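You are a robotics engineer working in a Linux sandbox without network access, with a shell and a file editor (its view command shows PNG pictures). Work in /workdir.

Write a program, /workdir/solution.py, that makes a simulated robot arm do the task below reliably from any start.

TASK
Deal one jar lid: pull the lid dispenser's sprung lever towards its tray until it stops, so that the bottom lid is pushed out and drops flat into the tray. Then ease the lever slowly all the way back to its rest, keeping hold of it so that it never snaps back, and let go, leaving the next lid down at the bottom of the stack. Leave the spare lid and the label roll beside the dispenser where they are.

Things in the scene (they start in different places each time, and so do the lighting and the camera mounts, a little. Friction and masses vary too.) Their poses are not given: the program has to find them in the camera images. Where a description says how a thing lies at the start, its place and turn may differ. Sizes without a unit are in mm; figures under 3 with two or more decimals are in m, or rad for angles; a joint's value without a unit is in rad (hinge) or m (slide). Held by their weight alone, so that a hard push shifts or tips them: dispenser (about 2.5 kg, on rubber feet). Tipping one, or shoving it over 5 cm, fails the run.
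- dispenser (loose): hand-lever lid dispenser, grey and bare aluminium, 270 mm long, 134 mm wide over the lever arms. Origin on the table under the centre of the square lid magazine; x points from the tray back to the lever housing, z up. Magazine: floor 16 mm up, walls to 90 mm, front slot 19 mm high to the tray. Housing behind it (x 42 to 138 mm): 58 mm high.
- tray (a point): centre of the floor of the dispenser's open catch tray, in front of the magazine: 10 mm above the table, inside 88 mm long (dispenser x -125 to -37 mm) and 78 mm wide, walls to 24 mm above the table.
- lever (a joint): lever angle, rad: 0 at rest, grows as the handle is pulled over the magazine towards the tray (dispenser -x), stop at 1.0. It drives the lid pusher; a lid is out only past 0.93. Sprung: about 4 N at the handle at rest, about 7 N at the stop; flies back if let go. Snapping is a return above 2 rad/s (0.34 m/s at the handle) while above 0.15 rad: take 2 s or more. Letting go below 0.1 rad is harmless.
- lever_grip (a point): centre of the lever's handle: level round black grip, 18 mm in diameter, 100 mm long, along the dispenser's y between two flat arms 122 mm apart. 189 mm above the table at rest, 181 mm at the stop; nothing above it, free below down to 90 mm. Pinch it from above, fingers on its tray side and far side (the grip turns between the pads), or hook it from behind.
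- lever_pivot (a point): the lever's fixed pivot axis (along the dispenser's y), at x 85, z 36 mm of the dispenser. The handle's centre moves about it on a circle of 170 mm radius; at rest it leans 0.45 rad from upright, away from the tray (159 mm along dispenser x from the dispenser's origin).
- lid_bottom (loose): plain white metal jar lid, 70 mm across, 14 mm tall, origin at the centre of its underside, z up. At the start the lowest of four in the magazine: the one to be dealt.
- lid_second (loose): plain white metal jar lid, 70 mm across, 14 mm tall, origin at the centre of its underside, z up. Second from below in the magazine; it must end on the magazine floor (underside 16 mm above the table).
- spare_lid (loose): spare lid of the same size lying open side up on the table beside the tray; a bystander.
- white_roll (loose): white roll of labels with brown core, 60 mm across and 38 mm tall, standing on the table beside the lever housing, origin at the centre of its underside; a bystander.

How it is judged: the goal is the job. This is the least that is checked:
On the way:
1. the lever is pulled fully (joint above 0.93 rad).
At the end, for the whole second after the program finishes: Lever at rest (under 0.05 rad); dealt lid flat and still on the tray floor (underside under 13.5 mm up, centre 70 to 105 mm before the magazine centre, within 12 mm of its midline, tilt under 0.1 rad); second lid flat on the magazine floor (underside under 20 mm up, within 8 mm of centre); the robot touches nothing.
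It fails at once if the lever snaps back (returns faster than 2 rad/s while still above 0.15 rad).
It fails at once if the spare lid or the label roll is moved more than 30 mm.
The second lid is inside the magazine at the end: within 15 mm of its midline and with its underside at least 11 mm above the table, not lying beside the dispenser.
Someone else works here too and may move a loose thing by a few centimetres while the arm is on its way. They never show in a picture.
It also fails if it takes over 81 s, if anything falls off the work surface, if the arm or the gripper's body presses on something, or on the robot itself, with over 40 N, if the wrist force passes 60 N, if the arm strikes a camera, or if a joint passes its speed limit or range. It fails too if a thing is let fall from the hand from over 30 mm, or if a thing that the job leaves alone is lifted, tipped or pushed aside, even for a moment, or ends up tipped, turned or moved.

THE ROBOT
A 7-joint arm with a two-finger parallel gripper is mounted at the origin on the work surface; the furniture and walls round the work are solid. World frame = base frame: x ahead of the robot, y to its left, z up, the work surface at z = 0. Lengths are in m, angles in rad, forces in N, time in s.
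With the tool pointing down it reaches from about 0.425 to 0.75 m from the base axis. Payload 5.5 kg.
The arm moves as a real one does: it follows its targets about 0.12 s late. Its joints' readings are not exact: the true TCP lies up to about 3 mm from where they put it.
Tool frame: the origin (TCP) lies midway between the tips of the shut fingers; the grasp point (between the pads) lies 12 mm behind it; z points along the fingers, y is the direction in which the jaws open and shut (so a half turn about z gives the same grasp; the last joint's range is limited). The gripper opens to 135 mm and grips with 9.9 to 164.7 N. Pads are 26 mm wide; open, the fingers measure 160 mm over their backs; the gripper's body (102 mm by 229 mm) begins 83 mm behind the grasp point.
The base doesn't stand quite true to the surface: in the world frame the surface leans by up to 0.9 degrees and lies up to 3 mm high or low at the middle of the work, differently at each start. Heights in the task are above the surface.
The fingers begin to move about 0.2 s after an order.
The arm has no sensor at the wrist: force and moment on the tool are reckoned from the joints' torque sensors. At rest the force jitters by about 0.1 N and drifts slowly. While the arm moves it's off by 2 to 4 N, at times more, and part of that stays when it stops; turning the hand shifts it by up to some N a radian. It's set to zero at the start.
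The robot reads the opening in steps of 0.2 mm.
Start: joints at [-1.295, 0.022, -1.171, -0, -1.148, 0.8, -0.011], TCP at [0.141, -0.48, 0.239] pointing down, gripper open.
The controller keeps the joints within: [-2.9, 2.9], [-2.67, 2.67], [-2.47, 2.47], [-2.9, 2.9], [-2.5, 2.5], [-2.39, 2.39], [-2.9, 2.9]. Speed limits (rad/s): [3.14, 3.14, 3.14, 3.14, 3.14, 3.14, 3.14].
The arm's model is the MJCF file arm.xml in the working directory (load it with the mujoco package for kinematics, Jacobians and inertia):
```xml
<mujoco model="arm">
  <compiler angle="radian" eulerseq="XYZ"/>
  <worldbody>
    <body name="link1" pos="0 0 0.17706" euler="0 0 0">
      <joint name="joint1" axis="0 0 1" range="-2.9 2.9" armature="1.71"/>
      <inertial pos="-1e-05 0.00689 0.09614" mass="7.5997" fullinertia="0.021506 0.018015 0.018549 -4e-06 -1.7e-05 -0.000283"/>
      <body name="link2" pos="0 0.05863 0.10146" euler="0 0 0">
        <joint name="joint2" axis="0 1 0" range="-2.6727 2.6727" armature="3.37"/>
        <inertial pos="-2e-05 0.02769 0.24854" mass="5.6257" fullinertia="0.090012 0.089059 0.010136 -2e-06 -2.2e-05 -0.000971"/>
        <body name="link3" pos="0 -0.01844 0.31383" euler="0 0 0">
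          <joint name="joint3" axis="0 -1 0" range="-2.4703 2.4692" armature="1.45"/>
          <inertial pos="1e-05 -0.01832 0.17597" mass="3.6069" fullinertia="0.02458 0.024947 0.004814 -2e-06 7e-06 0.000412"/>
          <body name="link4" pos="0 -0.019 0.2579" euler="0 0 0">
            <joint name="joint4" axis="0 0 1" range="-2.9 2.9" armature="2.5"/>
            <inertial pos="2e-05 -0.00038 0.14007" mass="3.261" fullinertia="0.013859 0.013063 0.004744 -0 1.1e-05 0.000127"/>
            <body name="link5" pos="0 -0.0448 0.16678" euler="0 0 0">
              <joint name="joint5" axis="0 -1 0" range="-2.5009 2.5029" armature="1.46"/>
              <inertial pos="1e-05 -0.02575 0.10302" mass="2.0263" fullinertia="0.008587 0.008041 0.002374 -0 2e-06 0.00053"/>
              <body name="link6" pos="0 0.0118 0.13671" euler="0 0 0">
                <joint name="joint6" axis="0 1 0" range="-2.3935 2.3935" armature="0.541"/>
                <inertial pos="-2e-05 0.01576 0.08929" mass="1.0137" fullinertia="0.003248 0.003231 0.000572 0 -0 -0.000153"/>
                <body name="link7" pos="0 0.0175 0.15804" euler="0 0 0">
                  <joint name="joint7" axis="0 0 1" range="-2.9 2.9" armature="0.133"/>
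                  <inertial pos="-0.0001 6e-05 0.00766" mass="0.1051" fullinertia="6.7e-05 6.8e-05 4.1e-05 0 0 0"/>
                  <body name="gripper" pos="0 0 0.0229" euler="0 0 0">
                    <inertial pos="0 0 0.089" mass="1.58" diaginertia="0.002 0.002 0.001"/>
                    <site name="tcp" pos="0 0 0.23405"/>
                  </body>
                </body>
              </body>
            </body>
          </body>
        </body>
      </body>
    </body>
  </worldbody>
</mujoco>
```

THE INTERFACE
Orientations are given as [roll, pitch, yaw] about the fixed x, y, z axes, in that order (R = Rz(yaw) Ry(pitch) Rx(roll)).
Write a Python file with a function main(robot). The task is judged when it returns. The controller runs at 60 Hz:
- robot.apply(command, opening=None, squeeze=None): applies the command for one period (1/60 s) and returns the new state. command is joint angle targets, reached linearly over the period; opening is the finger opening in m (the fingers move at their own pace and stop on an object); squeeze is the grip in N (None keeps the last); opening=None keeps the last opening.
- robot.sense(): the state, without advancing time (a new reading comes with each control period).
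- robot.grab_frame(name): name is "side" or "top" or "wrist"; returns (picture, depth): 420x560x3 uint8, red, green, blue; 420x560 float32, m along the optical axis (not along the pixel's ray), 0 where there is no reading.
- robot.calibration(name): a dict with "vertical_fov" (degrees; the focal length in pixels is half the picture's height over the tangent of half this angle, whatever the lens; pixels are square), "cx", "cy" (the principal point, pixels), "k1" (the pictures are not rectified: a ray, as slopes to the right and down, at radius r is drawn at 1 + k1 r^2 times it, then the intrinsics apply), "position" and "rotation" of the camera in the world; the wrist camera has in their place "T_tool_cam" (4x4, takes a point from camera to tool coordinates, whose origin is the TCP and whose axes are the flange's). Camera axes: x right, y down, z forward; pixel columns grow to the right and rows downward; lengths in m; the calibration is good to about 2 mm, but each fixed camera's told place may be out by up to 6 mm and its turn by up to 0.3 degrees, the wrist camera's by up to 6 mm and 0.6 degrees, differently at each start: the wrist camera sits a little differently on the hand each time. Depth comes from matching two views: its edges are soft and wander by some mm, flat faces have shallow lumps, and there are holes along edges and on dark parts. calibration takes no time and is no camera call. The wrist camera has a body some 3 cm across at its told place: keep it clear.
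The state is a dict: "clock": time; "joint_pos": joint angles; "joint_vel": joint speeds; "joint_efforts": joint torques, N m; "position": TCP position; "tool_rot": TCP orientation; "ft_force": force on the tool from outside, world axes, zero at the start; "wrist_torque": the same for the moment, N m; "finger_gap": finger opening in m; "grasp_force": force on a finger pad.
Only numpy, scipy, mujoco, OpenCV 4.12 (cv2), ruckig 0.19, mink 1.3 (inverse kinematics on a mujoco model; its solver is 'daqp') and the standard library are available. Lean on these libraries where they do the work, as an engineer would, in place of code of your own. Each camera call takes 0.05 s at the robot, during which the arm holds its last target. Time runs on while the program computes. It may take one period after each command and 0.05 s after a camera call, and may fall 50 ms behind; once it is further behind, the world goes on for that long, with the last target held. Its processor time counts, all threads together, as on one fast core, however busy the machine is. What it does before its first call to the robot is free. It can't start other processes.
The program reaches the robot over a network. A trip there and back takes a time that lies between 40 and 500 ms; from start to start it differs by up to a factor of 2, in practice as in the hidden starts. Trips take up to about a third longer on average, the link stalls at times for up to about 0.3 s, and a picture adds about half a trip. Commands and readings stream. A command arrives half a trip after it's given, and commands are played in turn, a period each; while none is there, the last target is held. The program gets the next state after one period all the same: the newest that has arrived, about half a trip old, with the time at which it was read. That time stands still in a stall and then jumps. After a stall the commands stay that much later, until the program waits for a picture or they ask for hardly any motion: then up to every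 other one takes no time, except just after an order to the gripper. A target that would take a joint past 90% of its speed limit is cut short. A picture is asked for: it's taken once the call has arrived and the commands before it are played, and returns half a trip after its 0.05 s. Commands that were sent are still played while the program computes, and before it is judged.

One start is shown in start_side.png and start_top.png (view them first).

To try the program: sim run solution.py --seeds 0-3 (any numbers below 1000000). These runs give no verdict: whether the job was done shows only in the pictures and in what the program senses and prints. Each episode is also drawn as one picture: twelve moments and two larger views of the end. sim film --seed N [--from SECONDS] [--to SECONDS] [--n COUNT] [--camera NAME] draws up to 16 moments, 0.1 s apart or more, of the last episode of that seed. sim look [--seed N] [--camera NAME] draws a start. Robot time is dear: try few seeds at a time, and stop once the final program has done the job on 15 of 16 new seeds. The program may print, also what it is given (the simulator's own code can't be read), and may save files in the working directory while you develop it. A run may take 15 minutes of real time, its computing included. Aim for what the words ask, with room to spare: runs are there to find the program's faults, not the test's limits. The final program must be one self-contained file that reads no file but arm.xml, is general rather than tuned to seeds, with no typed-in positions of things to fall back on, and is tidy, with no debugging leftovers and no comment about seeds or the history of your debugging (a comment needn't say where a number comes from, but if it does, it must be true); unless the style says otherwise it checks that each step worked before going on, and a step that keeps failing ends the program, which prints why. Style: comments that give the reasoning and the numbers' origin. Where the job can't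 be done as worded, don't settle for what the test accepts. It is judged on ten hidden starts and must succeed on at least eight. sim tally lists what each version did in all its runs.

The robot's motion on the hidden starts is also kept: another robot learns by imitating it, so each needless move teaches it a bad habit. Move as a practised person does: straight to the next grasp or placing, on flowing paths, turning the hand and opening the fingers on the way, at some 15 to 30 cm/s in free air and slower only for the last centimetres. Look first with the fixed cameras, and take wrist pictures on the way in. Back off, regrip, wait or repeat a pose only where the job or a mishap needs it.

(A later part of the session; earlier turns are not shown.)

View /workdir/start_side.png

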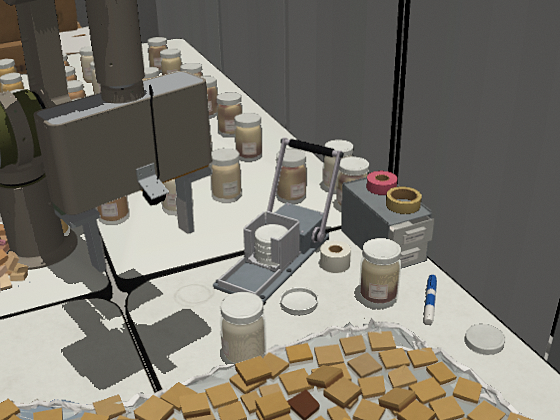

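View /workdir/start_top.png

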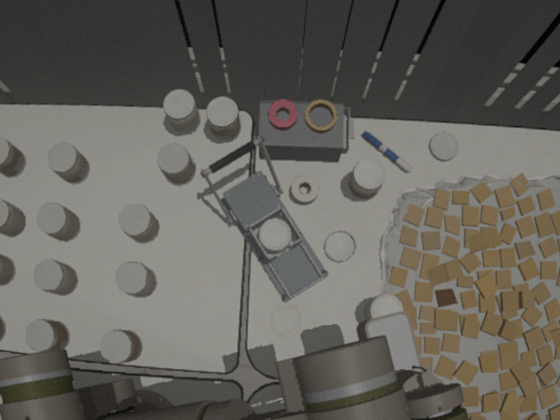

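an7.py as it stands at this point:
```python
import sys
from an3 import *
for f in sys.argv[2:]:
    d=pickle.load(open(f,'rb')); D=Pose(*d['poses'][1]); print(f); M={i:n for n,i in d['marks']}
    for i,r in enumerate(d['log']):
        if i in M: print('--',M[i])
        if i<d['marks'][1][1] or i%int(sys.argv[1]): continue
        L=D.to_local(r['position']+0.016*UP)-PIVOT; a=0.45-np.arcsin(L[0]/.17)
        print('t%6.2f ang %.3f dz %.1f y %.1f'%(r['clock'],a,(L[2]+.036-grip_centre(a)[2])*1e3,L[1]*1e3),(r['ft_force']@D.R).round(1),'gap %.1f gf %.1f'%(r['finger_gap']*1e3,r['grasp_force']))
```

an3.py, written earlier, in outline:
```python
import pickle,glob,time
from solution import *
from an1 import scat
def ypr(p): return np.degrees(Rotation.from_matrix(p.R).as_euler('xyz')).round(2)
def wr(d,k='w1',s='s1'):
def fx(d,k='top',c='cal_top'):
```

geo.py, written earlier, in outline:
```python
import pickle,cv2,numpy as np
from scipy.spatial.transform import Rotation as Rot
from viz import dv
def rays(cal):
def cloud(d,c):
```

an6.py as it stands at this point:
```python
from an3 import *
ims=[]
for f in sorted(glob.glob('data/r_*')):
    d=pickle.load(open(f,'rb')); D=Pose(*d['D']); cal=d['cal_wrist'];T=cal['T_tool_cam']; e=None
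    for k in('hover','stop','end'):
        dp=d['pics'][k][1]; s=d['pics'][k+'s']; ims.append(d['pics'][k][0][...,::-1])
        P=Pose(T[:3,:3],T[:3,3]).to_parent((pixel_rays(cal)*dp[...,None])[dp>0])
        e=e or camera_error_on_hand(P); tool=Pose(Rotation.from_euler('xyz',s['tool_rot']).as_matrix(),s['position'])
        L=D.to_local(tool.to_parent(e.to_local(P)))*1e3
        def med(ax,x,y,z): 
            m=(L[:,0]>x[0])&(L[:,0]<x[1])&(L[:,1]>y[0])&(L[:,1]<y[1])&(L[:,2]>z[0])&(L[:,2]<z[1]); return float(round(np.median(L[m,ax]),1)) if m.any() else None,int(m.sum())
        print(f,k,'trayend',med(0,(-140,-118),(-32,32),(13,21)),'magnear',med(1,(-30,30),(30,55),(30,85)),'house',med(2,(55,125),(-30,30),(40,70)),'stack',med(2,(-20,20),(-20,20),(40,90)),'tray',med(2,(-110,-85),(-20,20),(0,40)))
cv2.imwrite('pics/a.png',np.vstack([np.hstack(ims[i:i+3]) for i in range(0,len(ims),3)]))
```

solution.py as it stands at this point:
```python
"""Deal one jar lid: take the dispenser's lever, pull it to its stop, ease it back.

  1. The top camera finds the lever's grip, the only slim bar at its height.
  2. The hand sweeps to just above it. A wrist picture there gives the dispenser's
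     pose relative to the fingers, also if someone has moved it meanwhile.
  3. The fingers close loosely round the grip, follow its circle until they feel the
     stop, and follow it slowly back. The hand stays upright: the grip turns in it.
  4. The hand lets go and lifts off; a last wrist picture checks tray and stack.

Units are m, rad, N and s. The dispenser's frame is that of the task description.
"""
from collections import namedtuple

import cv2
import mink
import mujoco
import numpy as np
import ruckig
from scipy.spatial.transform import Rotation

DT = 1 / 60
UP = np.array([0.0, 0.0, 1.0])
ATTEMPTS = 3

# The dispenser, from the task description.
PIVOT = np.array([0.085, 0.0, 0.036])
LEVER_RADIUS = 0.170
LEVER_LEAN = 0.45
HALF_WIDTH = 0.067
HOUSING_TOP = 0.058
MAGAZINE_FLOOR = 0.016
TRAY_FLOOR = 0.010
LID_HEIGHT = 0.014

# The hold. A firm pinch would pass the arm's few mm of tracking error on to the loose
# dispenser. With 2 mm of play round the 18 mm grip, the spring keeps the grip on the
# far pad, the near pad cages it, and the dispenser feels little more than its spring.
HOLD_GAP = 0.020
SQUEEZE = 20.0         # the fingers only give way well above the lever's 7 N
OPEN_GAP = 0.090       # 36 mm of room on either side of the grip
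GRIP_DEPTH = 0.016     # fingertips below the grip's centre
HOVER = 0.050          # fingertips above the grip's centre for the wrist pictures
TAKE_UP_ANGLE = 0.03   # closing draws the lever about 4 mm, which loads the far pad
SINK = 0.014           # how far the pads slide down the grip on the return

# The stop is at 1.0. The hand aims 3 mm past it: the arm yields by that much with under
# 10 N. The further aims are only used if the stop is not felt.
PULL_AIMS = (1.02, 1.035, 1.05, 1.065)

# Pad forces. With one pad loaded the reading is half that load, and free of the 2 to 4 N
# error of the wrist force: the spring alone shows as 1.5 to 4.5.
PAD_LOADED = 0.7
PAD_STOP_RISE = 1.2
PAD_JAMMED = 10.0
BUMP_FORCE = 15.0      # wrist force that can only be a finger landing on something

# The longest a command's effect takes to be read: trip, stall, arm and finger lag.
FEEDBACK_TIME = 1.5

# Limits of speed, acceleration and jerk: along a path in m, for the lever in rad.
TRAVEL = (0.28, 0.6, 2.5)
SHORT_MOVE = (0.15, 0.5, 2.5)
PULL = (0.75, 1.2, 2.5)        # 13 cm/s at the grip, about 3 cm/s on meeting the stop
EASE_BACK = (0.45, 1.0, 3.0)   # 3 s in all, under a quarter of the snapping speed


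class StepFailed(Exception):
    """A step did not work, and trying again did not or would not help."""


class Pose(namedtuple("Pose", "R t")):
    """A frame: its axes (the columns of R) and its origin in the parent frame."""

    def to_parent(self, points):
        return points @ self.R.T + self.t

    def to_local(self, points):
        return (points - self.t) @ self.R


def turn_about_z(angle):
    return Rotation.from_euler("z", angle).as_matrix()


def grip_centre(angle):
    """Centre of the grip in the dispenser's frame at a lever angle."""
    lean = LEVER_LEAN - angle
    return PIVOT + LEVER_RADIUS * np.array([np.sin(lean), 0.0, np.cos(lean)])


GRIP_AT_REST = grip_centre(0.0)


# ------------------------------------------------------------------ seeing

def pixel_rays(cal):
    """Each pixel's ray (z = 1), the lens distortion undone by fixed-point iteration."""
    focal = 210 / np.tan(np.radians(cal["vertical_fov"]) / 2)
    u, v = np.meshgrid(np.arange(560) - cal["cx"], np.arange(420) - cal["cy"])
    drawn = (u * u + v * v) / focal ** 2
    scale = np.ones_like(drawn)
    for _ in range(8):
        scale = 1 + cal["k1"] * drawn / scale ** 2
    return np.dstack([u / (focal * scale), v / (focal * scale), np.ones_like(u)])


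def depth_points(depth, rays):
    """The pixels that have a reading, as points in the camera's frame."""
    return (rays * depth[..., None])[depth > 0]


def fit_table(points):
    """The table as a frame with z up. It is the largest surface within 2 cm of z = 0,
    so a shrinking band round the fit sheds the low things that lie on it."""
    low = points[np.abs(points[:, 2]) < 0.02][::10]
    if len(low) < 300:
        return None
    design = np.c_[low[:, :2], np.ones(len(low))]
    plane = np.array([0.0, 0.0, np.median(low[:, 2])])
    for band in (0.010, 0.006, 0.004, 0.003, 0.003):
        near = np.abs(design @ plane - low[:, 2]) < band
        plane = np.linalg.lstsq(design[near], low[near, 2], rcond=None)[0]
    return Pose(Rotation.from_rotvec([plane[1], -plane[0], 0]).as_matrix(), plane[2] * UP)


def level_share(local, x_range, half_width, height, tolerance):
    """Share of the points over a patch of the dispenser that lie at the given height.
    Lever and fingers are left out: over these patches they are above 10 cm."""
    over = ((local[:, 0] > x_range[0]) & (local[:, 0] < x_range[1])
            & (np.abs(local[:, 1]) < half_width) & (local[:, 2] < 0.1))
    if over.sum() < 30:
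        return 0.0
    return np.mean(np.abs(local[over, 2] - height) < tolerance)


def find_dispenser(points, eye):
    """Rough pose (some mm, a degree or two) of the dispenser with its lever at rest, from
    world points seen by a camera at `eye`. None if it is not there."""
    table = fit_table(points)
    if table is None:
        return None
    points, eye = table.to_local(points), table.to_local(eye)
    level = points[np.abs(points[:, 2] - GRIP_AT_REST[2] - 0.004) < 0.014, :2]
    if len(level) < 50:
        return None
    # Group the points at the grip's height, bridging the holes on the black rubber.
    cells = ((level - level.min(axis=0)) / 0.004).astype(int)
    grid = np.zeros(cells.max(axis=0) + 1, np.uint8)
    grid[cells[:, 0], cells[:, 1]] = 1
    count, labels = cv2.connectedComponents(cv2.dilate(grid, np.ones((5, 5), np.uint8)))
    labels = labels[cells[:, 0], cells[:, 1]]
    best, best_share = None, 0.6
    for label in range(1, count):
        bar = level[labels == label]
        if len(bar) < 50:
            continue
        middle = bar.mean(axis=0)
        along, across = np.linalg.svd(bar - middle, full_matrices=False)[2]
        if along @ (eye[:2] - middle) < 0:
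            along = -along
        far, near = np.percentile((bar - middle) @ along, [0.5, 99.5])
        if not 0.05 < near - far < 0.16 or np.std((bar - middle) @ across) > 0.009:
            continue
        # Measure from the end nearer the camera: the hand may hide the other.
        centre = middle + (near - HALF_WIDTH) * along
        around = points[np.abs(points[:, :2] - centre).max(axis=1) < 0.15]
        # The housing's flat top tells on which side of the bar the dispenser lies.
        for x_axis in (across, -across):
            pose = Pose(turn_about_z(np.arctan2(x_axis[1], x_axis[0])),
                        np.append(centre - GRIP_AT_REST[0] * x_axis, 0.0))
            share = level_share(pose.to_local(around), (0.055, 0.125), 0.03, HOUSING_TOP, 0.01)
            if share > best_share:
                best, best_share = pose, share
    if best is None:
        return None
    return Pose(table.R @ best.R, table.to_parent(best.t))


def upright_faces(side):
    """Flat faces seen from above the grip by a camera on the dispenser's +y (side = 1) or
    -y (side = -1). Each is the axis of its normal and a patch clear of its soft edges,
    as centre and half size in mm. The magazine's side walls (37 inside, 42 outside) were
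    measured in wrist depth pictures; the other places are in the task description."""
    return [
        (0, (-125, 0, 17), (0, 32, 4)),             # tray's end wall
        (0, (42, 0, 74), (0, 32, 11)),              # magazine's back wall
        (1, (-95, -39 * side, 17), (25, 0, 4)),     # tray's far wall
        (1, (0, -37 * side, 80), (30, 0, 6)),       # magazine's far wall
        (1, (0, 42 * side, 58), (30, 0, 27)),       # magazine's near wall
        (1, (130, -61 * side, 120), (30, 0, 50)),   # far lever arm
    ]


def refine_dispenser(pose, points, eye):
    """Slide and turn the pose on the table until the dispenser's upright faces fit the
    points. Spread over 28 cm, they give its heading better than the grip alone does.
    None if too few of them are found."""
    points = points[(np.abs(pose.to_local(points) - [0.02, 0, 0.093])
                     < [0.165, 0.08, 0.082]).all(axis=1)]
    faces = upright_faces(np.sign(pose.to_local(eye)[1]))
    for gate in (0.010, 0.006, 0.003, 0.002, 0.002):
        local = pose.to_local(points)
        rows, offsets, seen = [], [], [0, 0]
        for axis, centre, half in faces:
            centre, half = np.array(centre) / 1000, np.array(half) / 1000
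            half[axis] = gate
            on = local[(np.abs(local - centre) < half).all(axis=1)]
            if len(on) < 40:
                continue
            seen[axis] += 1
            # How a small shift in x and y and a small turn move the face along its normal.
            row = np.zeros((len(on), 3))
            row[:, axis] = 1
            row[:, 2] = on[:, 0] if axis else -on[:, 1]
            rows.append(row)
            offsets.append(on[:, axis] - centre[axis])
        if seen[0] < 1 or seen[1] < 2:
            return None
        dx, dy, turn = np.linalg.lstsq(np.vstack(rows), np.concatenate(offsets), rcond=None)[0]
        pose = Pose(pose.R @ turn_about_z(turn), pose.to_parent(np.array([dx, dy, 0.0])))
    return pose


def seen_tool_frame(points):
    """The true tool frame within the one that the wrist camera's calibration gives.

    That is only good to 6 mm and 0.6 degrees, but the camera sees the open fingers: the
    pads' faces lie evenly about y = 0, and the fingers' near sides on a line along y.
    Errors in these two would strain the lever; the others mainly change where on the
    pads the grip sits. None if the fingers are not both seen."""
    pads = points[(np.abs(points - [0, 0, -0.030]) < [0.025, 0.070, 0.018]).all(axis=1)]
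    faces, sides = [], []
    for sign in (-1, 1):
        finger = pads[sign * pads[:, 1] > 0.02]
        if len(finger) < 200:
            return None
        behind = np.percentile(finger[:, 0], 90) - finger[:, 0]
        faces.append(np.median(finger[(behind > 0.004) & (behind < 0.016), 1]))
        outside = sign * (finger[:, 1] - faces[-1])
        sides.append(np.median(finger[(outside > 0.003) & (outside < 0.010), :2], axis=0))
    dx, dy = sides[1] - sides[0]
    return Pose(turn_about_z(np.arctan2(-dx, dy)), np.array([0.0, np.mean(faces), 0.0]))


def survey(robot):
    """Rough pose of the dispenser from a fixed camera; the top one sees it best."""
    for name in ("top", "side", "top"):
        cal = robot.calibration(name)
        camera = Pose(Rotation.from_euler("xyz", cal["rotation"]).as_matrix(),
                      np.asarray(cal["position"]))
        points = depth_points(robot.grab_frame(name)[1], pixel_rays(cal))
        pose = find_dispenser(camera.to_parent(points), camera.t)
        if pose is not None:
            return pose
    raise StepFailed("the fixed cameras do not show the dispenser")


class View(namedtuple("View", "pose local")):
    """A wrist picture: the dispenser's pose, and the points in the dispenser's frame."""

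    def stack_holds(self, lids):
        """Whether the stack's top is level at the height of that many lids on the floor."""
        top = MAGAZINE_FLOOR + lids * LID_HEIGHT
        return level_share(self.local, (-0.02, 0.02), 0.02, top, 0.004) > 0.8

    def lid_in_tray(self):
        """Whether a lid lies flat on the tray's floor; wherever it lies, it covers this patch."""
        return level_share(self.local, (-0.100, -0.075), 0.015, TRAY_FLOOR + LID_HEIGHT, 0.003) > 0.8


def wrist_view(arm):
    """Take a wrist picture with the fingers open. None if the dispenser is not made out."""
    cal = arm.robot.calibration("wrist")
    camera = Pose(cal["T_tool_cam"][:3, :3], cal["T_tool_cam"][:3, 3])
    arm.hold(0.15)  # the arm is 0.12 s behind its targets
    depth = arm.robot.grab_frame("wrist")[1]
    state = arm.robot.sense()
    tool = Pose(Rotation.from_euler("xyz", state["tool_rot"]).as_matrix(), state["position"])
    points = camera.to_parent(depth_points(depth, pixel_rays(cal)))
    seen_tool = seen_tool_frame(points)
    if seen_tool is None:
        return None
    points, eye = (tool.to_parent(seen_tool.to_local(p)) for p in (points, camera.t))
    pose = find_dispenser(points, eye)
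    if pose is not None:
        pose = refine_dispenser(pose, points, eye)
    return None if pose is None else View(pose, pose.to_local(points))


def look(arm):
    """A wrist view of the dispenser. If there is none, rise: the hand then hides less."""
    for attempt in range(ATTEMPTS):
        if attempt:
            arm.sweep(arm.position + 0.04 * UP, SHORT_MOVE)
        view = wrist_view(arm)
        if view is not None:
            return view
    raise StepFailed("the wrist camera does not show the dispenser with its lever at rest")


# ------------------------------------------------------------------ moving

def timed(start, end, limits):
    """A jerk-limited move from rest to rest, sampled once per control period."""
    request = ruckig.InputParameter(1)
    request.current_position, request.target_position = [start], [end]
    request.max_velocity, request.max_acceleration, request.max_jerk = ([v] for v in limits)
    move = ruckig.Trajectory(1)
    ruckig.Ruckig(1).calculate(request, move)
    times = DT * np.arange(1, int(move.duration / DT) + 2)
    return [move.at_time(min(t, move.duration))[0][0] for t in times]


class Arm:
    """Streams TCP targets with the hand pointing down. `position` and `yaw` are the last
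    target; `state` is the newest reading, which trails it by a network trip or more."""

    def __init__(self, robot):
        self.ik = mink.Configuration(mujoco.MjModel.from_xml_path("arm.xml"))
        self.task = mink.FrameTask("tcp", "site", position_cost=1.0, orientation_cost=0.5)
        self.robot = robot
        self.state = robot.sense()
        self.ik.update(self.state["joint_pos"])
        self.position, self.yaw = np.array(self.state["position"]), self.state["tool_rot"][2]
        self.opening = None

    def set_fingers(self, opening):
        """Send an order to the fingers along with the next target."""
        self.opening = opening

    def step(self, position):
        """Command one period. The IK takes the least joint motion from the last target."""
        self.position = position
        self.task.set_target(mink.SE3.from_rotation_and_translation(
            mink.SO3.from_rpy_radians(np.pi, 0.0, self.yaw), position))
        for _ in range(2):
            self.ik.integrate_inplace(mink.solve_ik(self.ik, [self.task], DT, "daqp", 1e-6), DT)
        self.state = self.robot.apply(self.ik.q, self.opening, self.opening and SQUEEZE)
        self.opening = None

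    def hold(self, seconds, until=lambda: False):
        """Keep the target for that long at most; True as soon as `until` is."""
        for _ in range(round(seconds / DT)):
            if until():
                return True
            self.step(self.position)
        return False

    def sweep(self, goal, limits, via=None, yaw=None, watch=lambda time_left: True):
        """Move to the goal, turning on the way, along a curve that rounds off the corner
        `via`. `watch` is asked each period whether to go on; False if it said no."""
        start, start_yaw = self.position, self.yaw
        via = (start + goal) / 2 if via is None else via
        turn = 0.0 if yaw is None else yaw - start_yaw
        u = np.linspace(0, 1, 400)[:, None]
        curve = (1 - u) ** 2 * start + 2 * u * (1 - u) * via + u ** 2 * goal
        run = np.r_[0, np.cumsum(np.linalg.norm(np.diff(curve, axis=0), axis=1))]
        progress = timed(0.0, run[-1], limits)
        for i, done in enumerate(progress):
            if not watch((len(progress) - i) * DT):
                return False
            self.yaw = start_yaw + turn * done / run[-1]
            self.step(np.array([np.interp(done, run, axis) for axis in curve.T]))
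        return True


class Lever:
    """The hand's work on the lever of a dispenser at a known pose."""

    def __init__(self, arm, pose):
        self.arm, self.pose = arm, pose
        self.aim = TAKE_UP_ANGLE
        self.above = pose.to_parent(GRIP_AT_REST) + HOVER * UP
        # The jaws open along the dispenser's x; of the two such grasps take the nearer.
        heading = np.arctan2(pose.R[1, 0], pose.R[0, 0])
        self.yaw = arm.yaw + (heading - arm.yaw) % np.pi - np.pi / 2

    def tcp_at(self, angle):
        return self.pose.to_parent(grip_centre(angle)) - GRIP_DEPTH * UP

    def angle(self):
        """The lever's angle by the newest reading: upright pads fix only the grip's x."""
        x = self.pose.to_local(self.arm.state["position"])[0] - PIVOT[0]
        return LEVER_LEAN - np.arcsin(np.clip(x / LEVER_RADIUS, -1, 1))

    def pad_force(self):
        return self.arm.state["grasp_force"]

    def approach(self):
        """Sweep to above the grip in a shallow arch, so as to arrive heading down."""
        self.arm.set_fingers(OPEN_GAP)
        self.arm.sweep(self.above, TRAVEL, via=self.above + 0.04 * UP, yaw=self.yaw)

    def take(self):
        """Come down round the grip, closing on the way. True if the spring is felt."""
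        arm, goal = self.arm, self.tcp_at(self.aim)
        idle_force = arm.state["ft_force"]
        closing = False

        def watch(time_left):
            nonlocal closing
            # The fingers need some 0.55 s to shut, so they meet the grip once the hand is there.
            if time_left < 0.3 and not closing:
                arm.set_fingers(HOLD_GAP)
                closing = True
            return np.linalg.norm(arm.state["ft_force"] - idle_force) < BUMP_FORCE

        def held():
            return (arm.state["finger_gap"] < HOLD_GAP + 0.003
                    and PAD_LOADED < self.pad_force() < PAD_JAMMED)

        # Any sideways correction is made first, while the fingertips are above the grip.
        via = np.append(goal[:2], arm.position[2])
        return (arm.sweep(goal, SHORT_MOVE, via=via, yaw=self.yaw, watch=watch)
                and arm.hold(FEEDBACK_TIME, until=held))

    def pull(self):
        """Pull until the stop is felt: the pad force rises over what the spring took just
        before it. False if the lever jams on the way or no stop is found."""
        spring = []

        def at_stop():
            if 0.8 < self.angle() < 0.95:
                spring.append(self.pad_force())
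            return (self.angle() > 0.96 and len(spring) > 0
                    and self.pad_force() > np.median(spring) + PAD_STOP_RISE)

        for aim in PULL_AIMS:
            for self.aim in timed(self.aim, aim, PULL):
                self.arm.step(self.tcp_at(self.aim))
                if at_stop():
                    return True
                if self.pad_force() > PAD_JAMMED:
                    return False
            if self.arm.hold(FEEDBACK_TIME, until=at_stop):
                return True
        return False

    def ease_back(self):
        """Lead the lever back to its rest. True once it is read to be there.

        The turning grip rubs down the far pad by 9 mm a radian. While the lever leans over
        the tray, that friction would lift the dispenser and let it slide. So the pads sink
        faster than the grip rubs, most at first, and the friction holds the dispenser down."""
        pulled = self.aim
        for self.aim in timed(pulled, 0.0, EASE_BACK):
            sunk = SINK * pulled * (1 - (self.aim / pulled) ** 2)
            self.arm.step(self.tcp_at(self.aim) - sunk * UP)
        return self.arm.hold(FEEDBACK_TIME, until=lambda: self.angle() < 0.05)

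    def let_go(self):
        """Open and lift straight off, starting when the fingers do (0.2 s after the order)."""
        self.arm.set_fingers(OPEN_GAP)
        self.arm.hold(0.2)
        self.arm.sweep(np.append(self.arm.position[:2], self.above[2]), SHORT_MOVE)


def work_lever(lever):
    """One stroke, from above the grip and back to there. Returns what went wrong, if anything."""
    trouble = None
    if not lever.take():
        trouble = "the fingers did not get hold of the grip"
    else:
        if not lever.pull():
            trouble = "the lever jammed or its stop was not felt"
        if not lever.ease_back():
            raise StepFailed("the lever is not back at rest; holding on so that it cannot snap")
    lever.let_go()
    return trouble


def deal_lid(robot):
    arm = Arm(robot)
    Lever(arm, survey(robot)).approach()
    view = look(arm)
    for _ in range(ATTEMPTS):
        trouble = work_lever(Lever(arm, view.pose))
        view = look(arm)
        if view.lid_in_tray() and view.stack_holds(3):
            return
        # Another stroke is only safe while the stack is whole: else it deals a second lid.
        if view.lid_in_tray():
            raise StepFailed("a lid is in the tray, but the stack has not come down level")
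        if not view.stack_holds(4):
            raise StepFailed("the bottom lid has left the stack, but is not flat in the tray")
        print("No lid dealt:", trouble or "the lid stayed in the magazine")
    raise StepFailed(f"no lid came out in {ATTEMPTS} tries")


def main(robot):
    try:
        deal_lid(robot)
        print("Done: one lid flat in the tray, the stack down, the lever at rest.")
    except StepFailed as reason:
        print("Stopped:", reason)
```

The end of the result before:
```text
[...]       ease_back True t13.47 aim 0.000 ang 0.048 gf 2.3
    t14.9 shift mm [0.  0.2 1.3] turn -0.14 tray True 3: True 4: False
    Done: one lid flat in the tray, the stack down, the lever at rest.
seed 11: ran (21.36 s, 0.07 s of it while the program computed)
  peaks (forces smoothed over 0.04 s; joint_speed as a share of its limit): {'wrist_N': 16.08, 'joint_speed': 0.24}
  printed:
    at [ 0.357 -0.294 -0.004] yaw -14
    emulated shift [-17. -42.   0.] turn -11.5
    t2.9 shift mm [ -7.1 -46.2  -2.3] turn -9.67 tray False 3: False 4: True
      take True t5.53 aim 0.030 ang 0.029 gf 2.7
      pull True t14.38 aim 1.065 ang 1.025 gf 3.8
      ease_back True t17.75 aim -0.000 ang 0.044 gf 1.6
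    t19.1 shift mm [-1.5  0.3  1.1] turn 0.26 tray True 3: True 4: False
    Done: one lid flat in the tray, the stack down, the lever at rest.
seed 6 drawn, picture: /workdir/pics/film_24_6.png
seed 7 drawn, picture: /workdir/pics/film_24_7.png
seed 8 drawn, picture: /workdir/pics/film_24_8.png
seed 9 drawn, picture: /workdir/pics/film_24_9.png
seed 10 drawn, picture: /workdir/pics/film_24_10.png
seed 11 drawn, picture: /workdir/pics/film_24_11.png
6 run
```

```bash
cd /workdir; for f in data/s_*; do python an7.py 14 $f | awk '/^data/{print} /-- pull/{p=1} /-- ease/{p=0} p&&$0~/ang (0\.[89]|1\.)/'; done
```

```text
data/s_1808.pkl
t  8.72 ang 0.852 dz -3.6 y -3.4 [ 8.2 -0.6  5.7] gap 20.0 gf 2.5
t  8.95 ang 0.953 dz -3.0 y -3.1 [ 9.6 -2.1  3.4] gap 20.0 gf 2.9
t  9.22 ang 1.002 dz -2.7 y -3.0 [ 8.2 -3.7  4.6] gap 20.0 gf 2.4
t  9.36 ang 1.008 dz -2.7 y -3.0 [ 8.3 -3.1  4.6] gap 20.0 gf 2.4
t  9.69 ang 1.008 dz -2.6 y -3.0 [ 8.3 -2.8  4.7] gap 20.0 gf 2.4
t  9.93 ang 1.008 dz -2.7 y -3.0 [ 8.3 -2.8  4.6] gap 20.0 gf 2.4
t 10.16 ang 1.008 dz -2.7 y -3.0 [ 8.2 -2.8  4.6] gap 20.0 gf 2.4
t 10.33 ang 1.008 dz -2.7 y -3.0 [ 8.2 -2.8  4.7] gap 20.0 gf 2.4
t 10.61 ang 1.008 dz -2.7 y -3.0 [ 8.2 -2.8  4.7] gap 20.0 gf 2.4
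t 10.83 ang 1.008 dz -2.7 y -3.0 [ 8.2 -2.8  4.7] gap 20.0 gf 2.4
t 11.02 ang 1.009 dz -2.7 y -3.0 [ 9.4 -2.9  5.7] gap 20.0 gf 2.4
data/s_2303.pkl
t  8.47 ang 0.897 dz -3.2 y -2.8 [ 4.3 -1.   4. ] gap 20.0 gf 2.8
t  8.71 ang 0.975 dz -2.8 y -2.6 [ 4.3 -0.5  5.6] gap 20.0 gf 2.5
t  8.95 ang 1.000 dz -2.8 y -2.5 [ 4.2 -0.2  5.8] gap 20.0 gf 2.5
t  9.16 ang 1.002 dz -2.7 y -2.5 [ 4.4 -0.2  5.8] gap 20.0 gf 2.4
t  9.40 ang 1.002 dz -2.7 y -2.5 [ 4.3 -0.3  5.8] gap 20.0 gf 2.4
t  9.66 ang 1.002 dz -2.8 y -2.5 [ 4.4 -0.3  5.8] gap 20.0 gf 2.4
t  9.90 ang 1.002 dz -2.8 y -2.5 [ 4.3 -0.3  5.8] gap 20.0 gf 2.4
t 10.04 ang 1.002 dz -2.8 y -2.5 [ 4.4 -0.2  5.8] gap 20.0 gf 2.4
t 10.37 ang 1.002 dz -2.8 y -2.5 [ 4.3 -0.3  5.8] gap 20.0 gf 2.4
t 10.48 ang 1.002 dz -2.8 y -2.5 [ 4.3 -0.3  5.9] gap 20.0 gf 2.4
t 10.78 ang 1.004 dz -2.8 y -2.4 [4.4 0.2 5.7] gap 20.0 gf 2.7
data/s_2845.pkl
t  7.87 ang 0.879 dz -2.6 y -2.2 [ 6.1 -0.3  2.8] gap 20.0 gf 2.3
t  8.11 ang 0.963 dz -2.6 y -2.0 [ 5.7 -2.7  5.5] gap 20.0 gf 2.3
t  8.34 ang 0.991 dz -2.5 y -2.0 [ 6.3 -3.1  5.5] gap 20.0 gf 2.3
t  8.57 ang 0.993 dz -2.5 y -1.9 [ 6.1 -3.1  5.4] gap 20.0 gf 2.3
t  8.81 ang 0.993 dz -2.5 y -2.0 [ 6.1 -3.   5.3] gap 20.0 gf 2.3
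t  9.03 ang 0.993 dz -2.5 y -1.9 [ 6.1 -3.1  5.3] gap 20.0 gf 2.3
t  9.28 ang 0.993 dz -2.5 y -2.0 [ 6.  -3.2  5.3] gap 20.0 gf 2.3
t  9.51 ang 0.993 dz -2.5 y -2.0 [ 6.  -3.1  5.4] gap 20.0 gf 2.3
t  9.74 ang 0.993 dz -2.5 y -2.0 [ 6.1 -3.   5.4] gap 20.0 gf 2.3
t  9.97 ang 0.993 dz -2.5 y -2.0 [ 6.  -3.1  5.4] gap 20.0 gf 2.3
t 10.21 ang 0.996 dz -2.6 y -2.0 [ 6.8 -2.1  6.1] gap 20.0 gf 2.4
t 10.40 ang 1.006 dz -2.5 y -1.9 [ 6.3 -2.   5.8] gap 20.0 gf 2.3
t 10.67 ang 1.009 dz -2.4 y -1.9 [ 6.6 -2.4  5.3] gap 20.0 gf 2.4
t 10.86 ang 1.009 dz -2.4 y -1.9 [ 6.6 -2.4  5.3] gap 20.0 gf 2.4
t 11.12 ang 1.009 dz -2.4 y -1.9 [ 6.6 -2.4  5.3] gap 20.0 gf 2.4
t 11.37 ang 1.009 dz -2.4 y -1.9 [ 6.6 -2.4  5.2] gap 20.0 gf 2.4
t 11.55 ang 1.009 dz -2.4 y -1.9 [ 6.6 -2.5  5.3] gap 20.0 gf 2.4
t 11.85 ang 1.009 dz -2.4 y -1.9 [ 6.6 -2.4  5.3] gap 20.0 gf 2.4
t 12.06 ang 1.009 dz -2.4 y -1.9 [ 6.6 -2.4  5.3] gap 20.0 gf 2.4
t 12.24 ang 1.012 dz -2.5 y -1.9 [ 6.4 -1.8  5.9] gap 20.0 gf 2.4
t 12.53 ang 1.023 dz -2.4 y -1.9 [ 6.9 -1.6  6.7] gap 20.0 gf 2.6
t 12.77 ang 1.023 dz -2.5 y -1.9 [ 7.3 -1.4  6.7] gap 20.0 gf 2.8
t 13.00 ang 1.023 dz -2.5 y -1.9 [ 7.3 -1.4  6.7] gap 20.0 gf 2.8
t 13.23 ang 1.023 dz -2.4 y -1.9 [ 7.3 -1.3  6.6] gap 20.0 gf 2.8
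t 13.47 ang 1.023 dz -2.5 y -1.9 [ 7.3 -1.3  6.7] gap 20.0 gf 2.8
t 13.71 ang 1.023 dz -2.5 y -1.9 [ 7.3 -1.3  6.6] gap 20.0 gf 2.8
t 13.93 ang 1.023 dz -2.5 y -1.9 [ 7.2 -1.3  6.6] gap 20.0 gf 2.8
t 14.18 ang 1.023 dz -2.5 y -1.9 [ 7.3 -1.3  6.7] gap 20.0 gf 2.8
data/s_3013.pkl
t  7.19 ang 0.803 dz -0.4 y 1.6 [5.2 0.8 5.9] gap 20.0 gf 2.6
t  7.43 ang 0.927 dz -0.8 y 1.5 [6.  1.6 6.2] gap 20.0 gf 2.6
t  7.66 ang 0.986 dz -0.8 y 1.4 [6.1 1.8 6.3] gap 20.0 gf 2.5
t  7.90 ang 1.001 dz -0.9 y 1.3 [5.8 2.  6.6] gap 20.0 gf 2.4
t  8.12 ang 1.002 dz -0.9 y 1.3 [5.7 2.  6.5] gap 20.0 gf 2.4
t  8.36 ang 1.002 dz -0.9 y 1.3 [5.7 1.9 6.5] gap 20.0 gf 2.4
t  8.57 ang 1.002 dz -0.9 y 1.3 [5.7 1.8 6.5] gap 20.0 gf 2.4
t  8.82 ang 1.002 dz -0.9 y 1.3 [5.8 1.8 6.4] gap 20.0 gf 2.4
t  9.07 ang 1.002 dz -0.9 y 1.3 [5.7 1.8 6.5] gap 20.0 gf 2.4
t  9.30 ang 1.002 dz -0.9 y 1.3 [5.7 1.8 6.5] gap 20.0 gf 2.4
t  9.53 ang 1.002 dz -0.9 y 1.3 [5.7 1.9 6.4] gap 20.0 gf 2.4
t  9.73 ang 1.007 dz -1.1 y 1.2 [7.7 2.7 7.3] gap 20.0 gf 3.8
data/s_3261.pkl
t  7.86 ang 0.911 dz -0.7 y 2.3 [4.7 1.1 3.5] gap 20.0 gf 2.7
t  8.10 ang 0.981 dz -0.9 y 2.1 [3.6 1.8 4.3] gap 20.0 gf 2.6
t  8.29 ang 0.997 dz -0.9 y 2.0 [4.2 2.1 5. ] gap 20.0 gf 2.6
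t  8.51 ang 0.999 dz -0.9 y 2.0 [4.4 2.3 5.5] gap 20.0 gf 2.5
t  8.78 ang 0.999 dz -0.9 y 2.0 [4.3 2.2 5.6] gap 20.0 gf 2.5
t  9.03 ang 0.999 dz -0.9 y 2.0 [4.2 2.2 5.6] gap 20.0 gf 2.5
t  9.21 ang 0.999 dz -0.9 y 2.0 [4.3 2.2 5.6] gap 20.0 gf 2.5
t  9.49 ang 0.999 dz -0.9 y 2.0 [4.3 2.1 5.6] gap 20.0 gf 2.5
t  9.73 ang 0.998 dz -0.9 y 2.0 [4.3 2.2 5.5] gap 20.0 gf 2.5
t  9.95 ang 0.999 dz -0.9 y 2.0 [4.2 2.2 5.6] gap 20.0 gf 2.5
t 10.17 ang 1.004 dz -1.1 y 1.9 [5.5 2.2 6.3] gap 20.0 gf 3.5
data/s_3398.pkl
t  7.70 ang 0.888 dz 0.6 y -1.1 [5.7 0.7 4.2] gap 20.0 gf 2.5
t  7.92 ang 0.975 dz 0.6 y -1.1 [4.9 0.3 3.1] gap 20.0 gf 2.4
```

```bash
cd /workdir; python - <<'E'
s=open('solution.py').read()
def rep(a,b):
    global s
    assert s.count(a)==1,a
    s=s.replace(a,b)
rep('''TAKE_UP_ANGLE = 0.03   # closing draws the lever about 4 mm, which loads the far pad''','''TAKE_UP_ANGLE = 0.04   # closing draws the lever about 5 mm, which loads the far pad''')
rep('''# The stop is at 1.0. The hand aims 3 mm past it: the arm yields by that much with under
# 10 N. The further aims are only used if the stop is not felt.
PULL_AIMS = (1.02, 1.035, 1.05, 1.065)
''','''# The stop is at 1.0, but the play and the loaded arm's yield use up some 0.02 rad of the
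# target. From just past that the target creeps on (2 mm/s) until the stop is felt, so the
# delay of the readings adds under 2 mm of push.
PULL_AIM = 1.025
CREEP_SPEED = 0.015
PULL_LIMIT = 1.09
''')
rep("the spring alone shows as 1.5 to 4.5.","the spring alone shows as about 1.5 to 5.")
rep("PULL = (0.75, 1.2, 2.5)        # 13 cm/s at the grip, about 3 cm/s on meeting the stop","PULL = (0.75, 1.2, 2.5)        # 13 cm/s at the grip, slowing well before the stop")
a=s.index("        spring = []\n"); b=s.index("    def ease_back")
s=s[:a]+'''        creep = np.arange(PULL_AIM, PULL_LIMIT, CREEP_SPEED * DT)
        spring = []
        for aim in np.r_[timed(self.aim, PULL_AIM, PULL), creep]:
            self.aim = aim
            self.arm.step(self.tcp_at(aim))
            angle, force = self.angle(), self.pad_force()
            if 0.8 < angle < 0.96:
                spring.append(force)
            elif angle >= 0.96 and spring and force > np.median(spring) + PAD_STOP_RISE:
                return True
            if force > PAD_JAMMED:
                return False
        return False

'''+s[b:]
rep('''        for self.aim in timed(pulled, 0.0, EASE_BACK):
            sunk = SINK * pulled * (1 - (self.aim / pulled) ** 2)
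            self.arm.step(self.tcp_at(self.aim) - sunk * UP)
''','''        for aim in timed(pulled, 0.0, EASE_BACK):
            self.aim = aim
            sunk = SINK * pulled * (1 - (aim / pulled) ** 2)
            self.arm.step(self.tcp_at(aim) - sunk * UP)
''')
open('solution.py','w').write(s)
E
cat > an8.py <<'E'
import sys
from an3 import *
from geo import ortho
rows=[]
for f in sorted(glob.glob('data/s_*')):
    d=pickle.load(open(f,'rb')); row=[]
    for n,fr,s,cal in d['pics'][:1]+d['pics'][-2:]:
        if n=='top': P,_=fx({'top':fr,'cal_top':cal})
        else: P,_=wr({'w1':fr,'s1':s,'cal_wrist':cal})
        Z,I=ortho(P,fr[0][fr[1]>0],0.2,0.7,-0.55,0.0,0.002); row.append(cv2.dilate(I,np.ones((2,2),np.uint8))[...,::-1])
    rows.append(np.hstack(row))
if len(rows)%2: rows.append(rows[0]*0)
cv2.imwrite('pics/a.png',np.hstack([np.vstack(rows[::2]),np.vstack(rows[1::2])]))
E
python an8.py
```

View /workdir/pics/a.png

```text
Traceback (most recent call last):
  File "/workdir/an8.py", line 9, in <module>
    else: P,_=wr({'w1':fr,'s1':s,'cal_wrist':cal})
              ~~^^^^^^^^^^^^^^^^^^^^^^^^^^^^^^^^^^
  File "/workdir/an3.py", line 9, in wr
    e=camera_error_on_hand(P); tool=Pose(Rotation.from_euler('xyz',d[s]['tool_rot']).as_matrix(),d[s]['position'])
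      ^^^^^^^^^^^^^^^^^^^^
NameError: name 'camera_error_on_hand' is not defined
```

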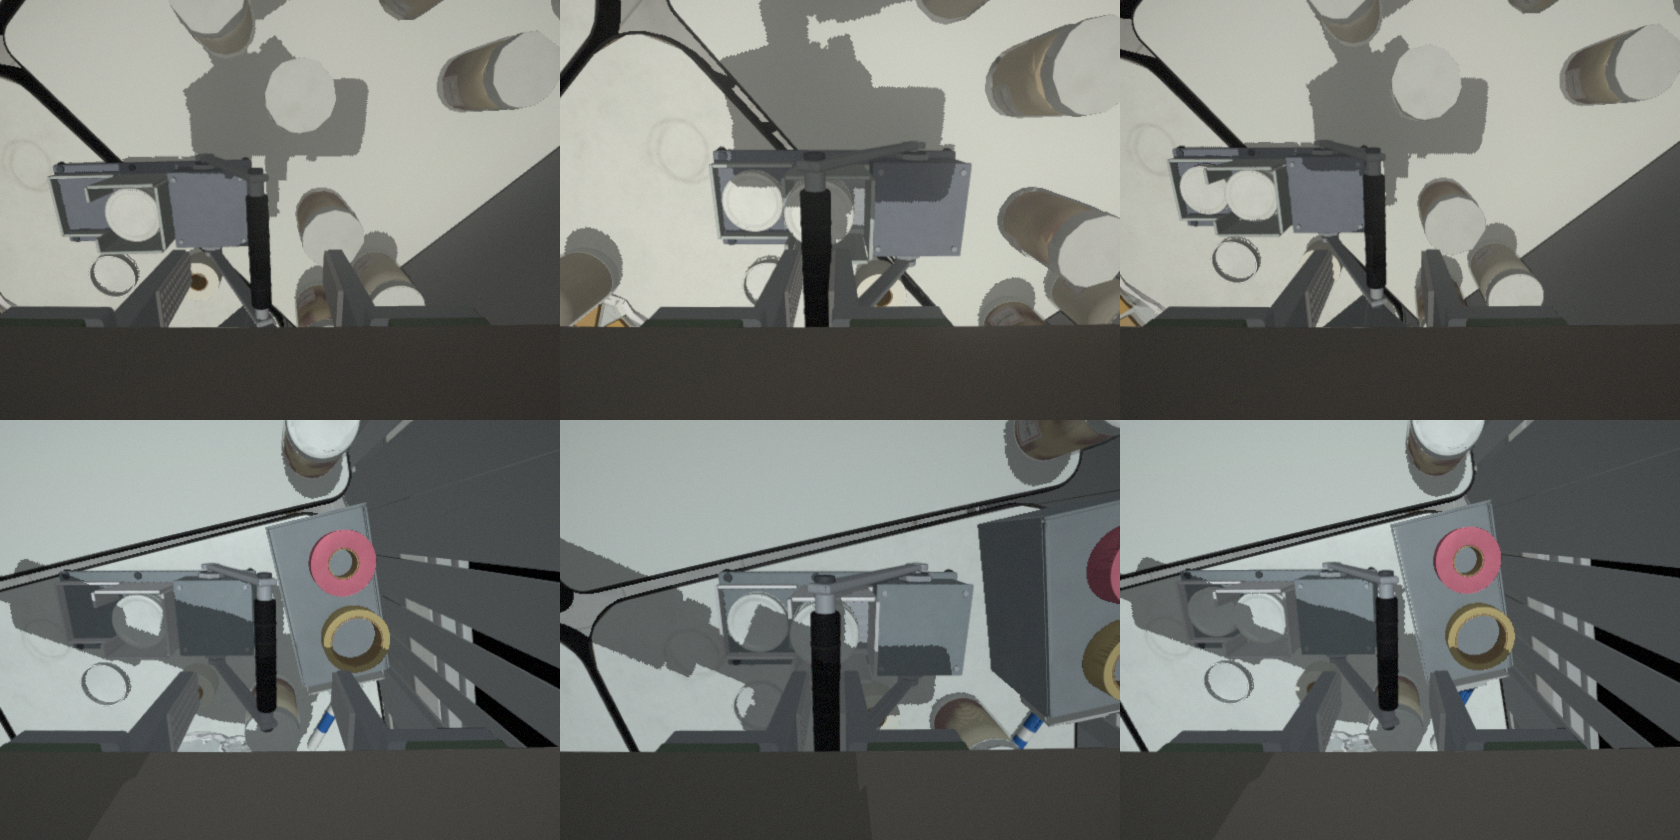

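```bash
cd /workdir; sed -i 's/camera_error_on_hand/seen_tool_frame/' an3.py; python an8.py
```

View /workdir/pics/a.png

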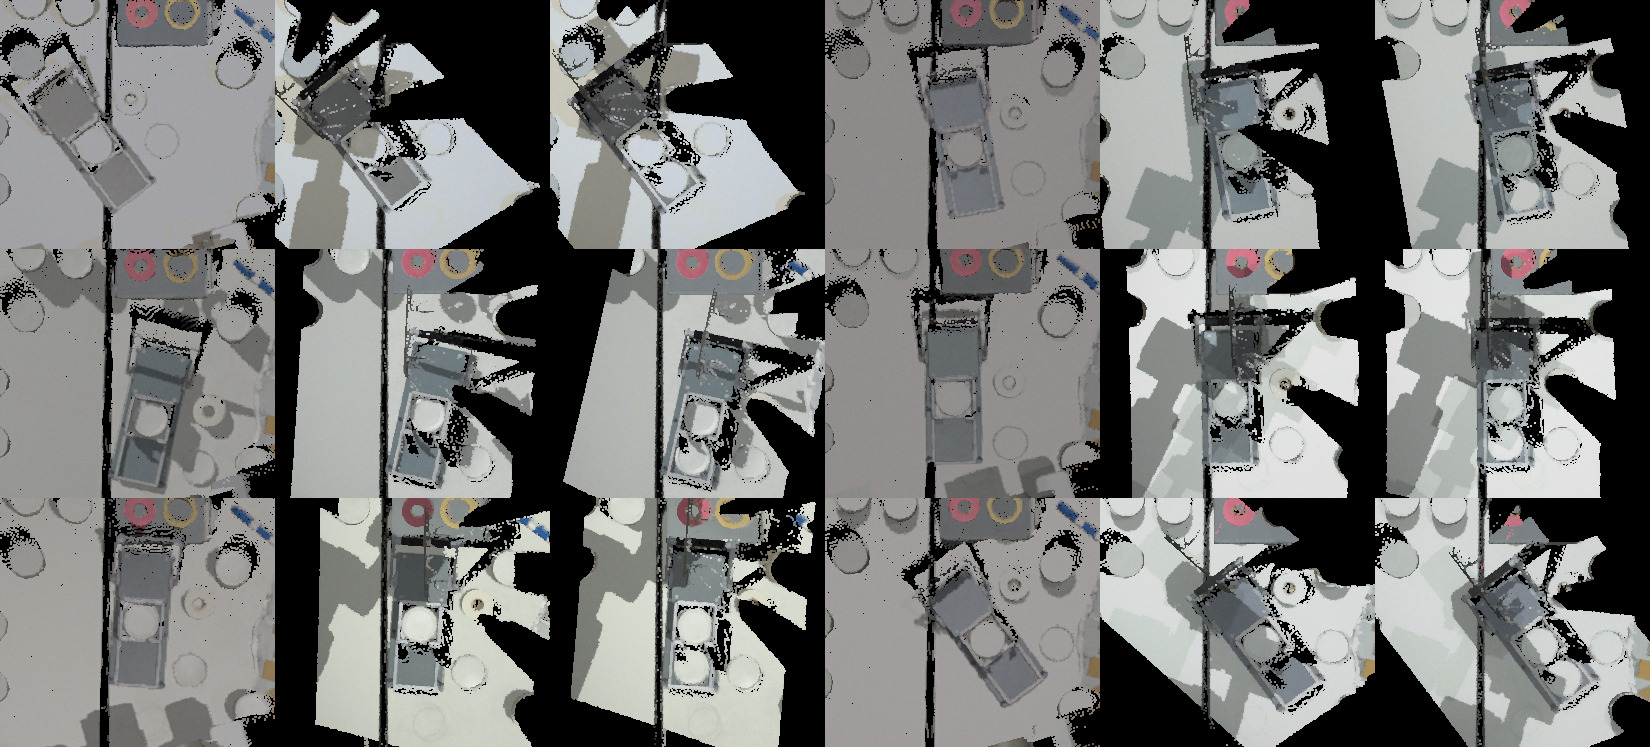

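```bash
cd /workdir; rm data/s_*; cat > fault.sh <<'F'
cat solution.py wrap.py > dev$1.py; cat >> dev$1.py <<E
_wv2=wrist_view; _n=[0]
def wrist_view(arm):
    v=_wv2(arm); _n[0]+=1
    if _n[0]==1: print('fault',$2); v=View(Pose(v.pose.R,v.pose.to_parent(np.array($2))),v.local)
    return v
E
sim run dev$1.py --seeds $1
F
bash fault.sh 12 '[0,0,0.035]'; bash fault.sh 13 '[-0.045,0,0]'; bash fault.sh 14 '[0.028,0,0]'; bash fault.sh 15 '[-0.025,0.01,0]'
```

```text
seed 12: ran (18.75 s, 0.12 s of it while the program computed)
  peaks (forces smoothed over 0.04 s; joint_speed as a share of its limit): {'wrist_N': 15.74, 'joint_speed': 0.25}
  printed:
    at [ 0.404 -0.19  -0.002] yaw -4
    t3.0 shift mm [-0.9 -1.3  4.6] turn 2.47 tray False 3: False 4: True
    fault [0, 0, 0.035]
      take False t5.87 aim 0.040 ang 0.040 gf 0.0
    t7.2 shift mm [-1.7  0.5  0.3] turn 0.11 tray False 3: False 4: True
    No lid dealt: the fingers did not get hold of the grip
      take True t9.54 aim 0.040 ang 0.030 gf 4.1
      pull True t12.15 aim 1.028 ang 1.005 gf 4.3
      ease_back True t15.29 aim 0.000 ang 0.046 gf 2.1
    t16.7 shift mm [-0.2 -0.3  0.1] turn -0.22 tray True 3: True 4: False
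    Done: one lid flat in the tray, the stack down, the lever at rest.
seed 12 drawn, picture: /workdir/pics/film_25_12.png
1 run
seed 13: stopped at 5.73 s: the force at the wrist passed 60 N (5.73 s, 0.05 s of it while the program computed)
  peaks (forces smoothed over 0.04 s; joint_speed as a share of its limit): {'wrist_N': 62.71, 'joint_speed': 0.22}
  printed:
    at [ 0.426 -0.254  0.008] yaw 2
    t3.2 shift mm [-2.4  2.4 -6.3] turn 1.24 tray False 3: False 4: True
    fault [-0.045, 0, 0]
seed 13 drawn, picture: /workdir/pics/film_26_13.png
1 run
seed 14: ran (18.88 s, 0.07 s of it while the program computed)
  peaks (forces smoothed over 0.04 s; joint_speed as a share of its limit): {'wrist_N': 14.28, 'joint_speed': 0.19}
  printed:
    at [ 0.44  -0.261  0.003] yaw 42
    t3.1 shift mm [-2.  -6.6 -3.3] turn 0.48 tray False 3: False 4: True
    fault [0.028, 0, 0]
      take True t5.33 aim 0.040 ang 0.042 gf 5.7
      pull False t12.12 aim 1.090 ang 1.072 gf 2.5
      ease_back True t15.39 aim -0.000 ang 0.047 gf 5.2
    t16.8 shift mm [15.9 -0.1  0.6] turn 2.21 tray True 3: True 4: False
    Done: one lid flat in the tray, the stack down, the lever at rest.
seed 14 drawn, picture: /workdir/pics/film_27_14.png
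1 run
seed 15: ran (15.12 s, 0.12 s of it while the program computed)
  peaks (forces smoothed over 0.04 s; joint_speed as a share of its limit): {'wrist_N': 31.67, 'joint_speed': 0.27}
  printed:
    at [ 0.395 -0.261  0.002] yaw -11
    t2.9 shift mm [ 1.5 -4.3 -2.8] turn 0.25 tray False 3: False 4: True
    fault [-0.025, 0.01, 0]
      take True t5.23 aim 0.040 ang 0.017 gf 3.6
      pull False t8.25 aim 1.034 ang 0.961 gf 10.0
      ease_back True t11.55 aim 0.000 ang 0.050 gf 3.4
    t13.0 shift mm [-19.7  -1.    0.8] turn 0.45 tray True 3: True 4: False
    Done: one lid flat in the tray, the stack down, the lever at rest.
seed 15 drawn, picture: /workdir/pics/film_28_15.png
1 run
```

```bash
cd /workdir; python - <<'E'
from an3 import *
for f in sorted(glob.glob('data/h_*')):
    d=pickle.load(open(f,'rb')); P,e=wr(d); D=refine_dispenser(find_dispenser(P,e),P,e); L=D.to_local(P)
    m=(L[:,0]>0.175)&(L[:,0]<0.33)&(abs(L[:,1])<0.15)&(L[:,2]<0.19)&(P[:,0]<0.77); print('clutter top',np.percentile(L[m,2],[99,99.8]))
E
python - <<'E'
s=open('/workdir/solution.py').read()
def rep(a,b):
    global s
    assert s.count(a)==1,a
    s=s.replace(a,b)
rep("OPEN_GAP = 0.090       # 36 mm of room on either side of the grip","OPEN_GAP = 0.135       # wide open: a grip shifted by 5 cm still passes between the fingers\nOFF_CENTRE_GAP = 0.046  # the first touch is due at 30 mm; wider, the grip is 8 mm out or more")
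rep("[0.025, 0.070, 0.018]","[0.025, 0.092, 0.018]")
rep('''        self.arm.set_fingers(OPEN_GAP)
        self.arm.sweep(self.above''','''        self.arm.set_fingers(OPEN_GAP)
        self.arm.sweep(self.above''')
a=s.index("    def take(self):"); b=s.index("    def pull(self):")
s=s[:a]+'''    def take(self):
        """Come down round the grip, closing on the way. True if the grip was met where it
        was seen and its spring is felt."""
        arm, goal = self.arm, self.tcp_at(self.aim)
        idle_force = arm.state["ft_force"]
        closing = False

        def watch(time_left):
            nonlocal closing
            # The fingers meet the grip 0.75 s after the order, just after the hand arrives.
            if time_left < 0.5 and not closing:
                arm.set_fingers(HOLD_GAP)
                closing = True
            return np.linalg.norm(arm.state["ft_force"] - idle_force) < BUMP_FORCE

        def touching():
            return self.pad_force() > PAD_LOADED

        def held():
            return (arm.state["finger_gap"] < HOLD_GAP + 0.003
                    and PAD_LOADED < self.pad_force() < PAD_JAMMED)

        # Any sideways correction is made first, while the fingertips are above the grip.
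        via = np.append(goal[:2], arm.position[2])
        return (arm.sweep(goal, SHORT_MOVE, via=via, yaw=self.yaw, watch=watch)
                and arm.hold(FEEDBACK_TIME, until=touching)
                and arm.state["finger_gap"] < OFF_CENTRE_GAP
                and arm.hold(FEEDBACK_TIME, until=held))

'''+s[b:]
open('/workdir/solution.py','w').write(s)
E
rm -f data/s_*; bash fault.sh 13 '[-0.045,0,0]'; bash fault.sh 14 '[0.028,0,0]'
```

```text
clutter top [0.1141 0.1268]
clutter top [0.1396 0.1429]
clutter top [0.1411 0.1477]
clutter top [0.141  0.1434]
clutter top [0.1401 0.1471]
clutter top [0.1406 0.1543]
seed 13: ran (21.44 s, 0.17 s of it while the program computed)
  peaks (forces smoothed over 0.04 s; joint_speed as a share of its limit): {'wrist_N': 18.78, 'joint_speed': 0.22}
  printed:
    at [ 0.426 -0.254  0.008] yaw 2
    t3.2 shift mm [-2.7  2.4 -6.3] turn 1.18 tray False 3: False 4: True
    fault [-0.045, 0, 0]
      take False t5.74 aim 0.040 ang 0.021 gf 8.3
    t7.0 shift mm [-0.1  0.3  0.6] turn -0.01 tray False 3: False 4: True
    No lid dealt: the fingers did not get hold of the grip
      take True t9.97 aim 0.040 ang 0.023 gf 3.9
      pull True t14.07 aim 1.049 ang 1.008 gf 3.8
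      ease_back True t17.52 aim -0.000 ang 0.046 gf 1.8
    t19.0 shift mm [-0.1 -0.2  0.1] turn 0.04 tray True 3: True 4: False
    Done: one lid flat in the tray, the stack down, the lever at rest.
seed 13 drawn, picture: /workdir/pics/film_29_13.png
1 run
seed 14: ran (17.75 s, 0.17 s of it while the program computed)
  peaks (forces smoothed over 0.04 s; joint_speed as a share of its limit): {'wrist_N': 23.9, 'joint_speed': 0.19}
  printed:
    at [ 0.44  -0.261  0.003] yaw 42
    t3.1 shift mm [-2.1 -6.6 -3.3] turn 0.55 tray False 3: False 4: True
    fault [0.028, 0, 0]
      take False t5.18 aim 0.040 ang 0.043 gf 7.6
    t6.5 shift mm [16.5  0.9  0.4] turn 2.26 tray False 3: False 4: True
    No lid dealt: the fingers did not get hold of the grip
      take True t8.72 aim 0.040 ang 0.039 gf 3.9
      pull True t11.25 aim 1.026 ang 0.999 gf 4.6
      ease_back True t14.32 aim 0.000 ang 0.049 gf 1.8
    t15.7 shift mm [-0.7 -0.4  0. ] turn -0.05 tray True 3: True 4: False
    Done: one lid flat in the tray, the stack down, the lever at rest.
seed 14 drawn, picture: /workdir/pics/film_30_14.png
1 run
```

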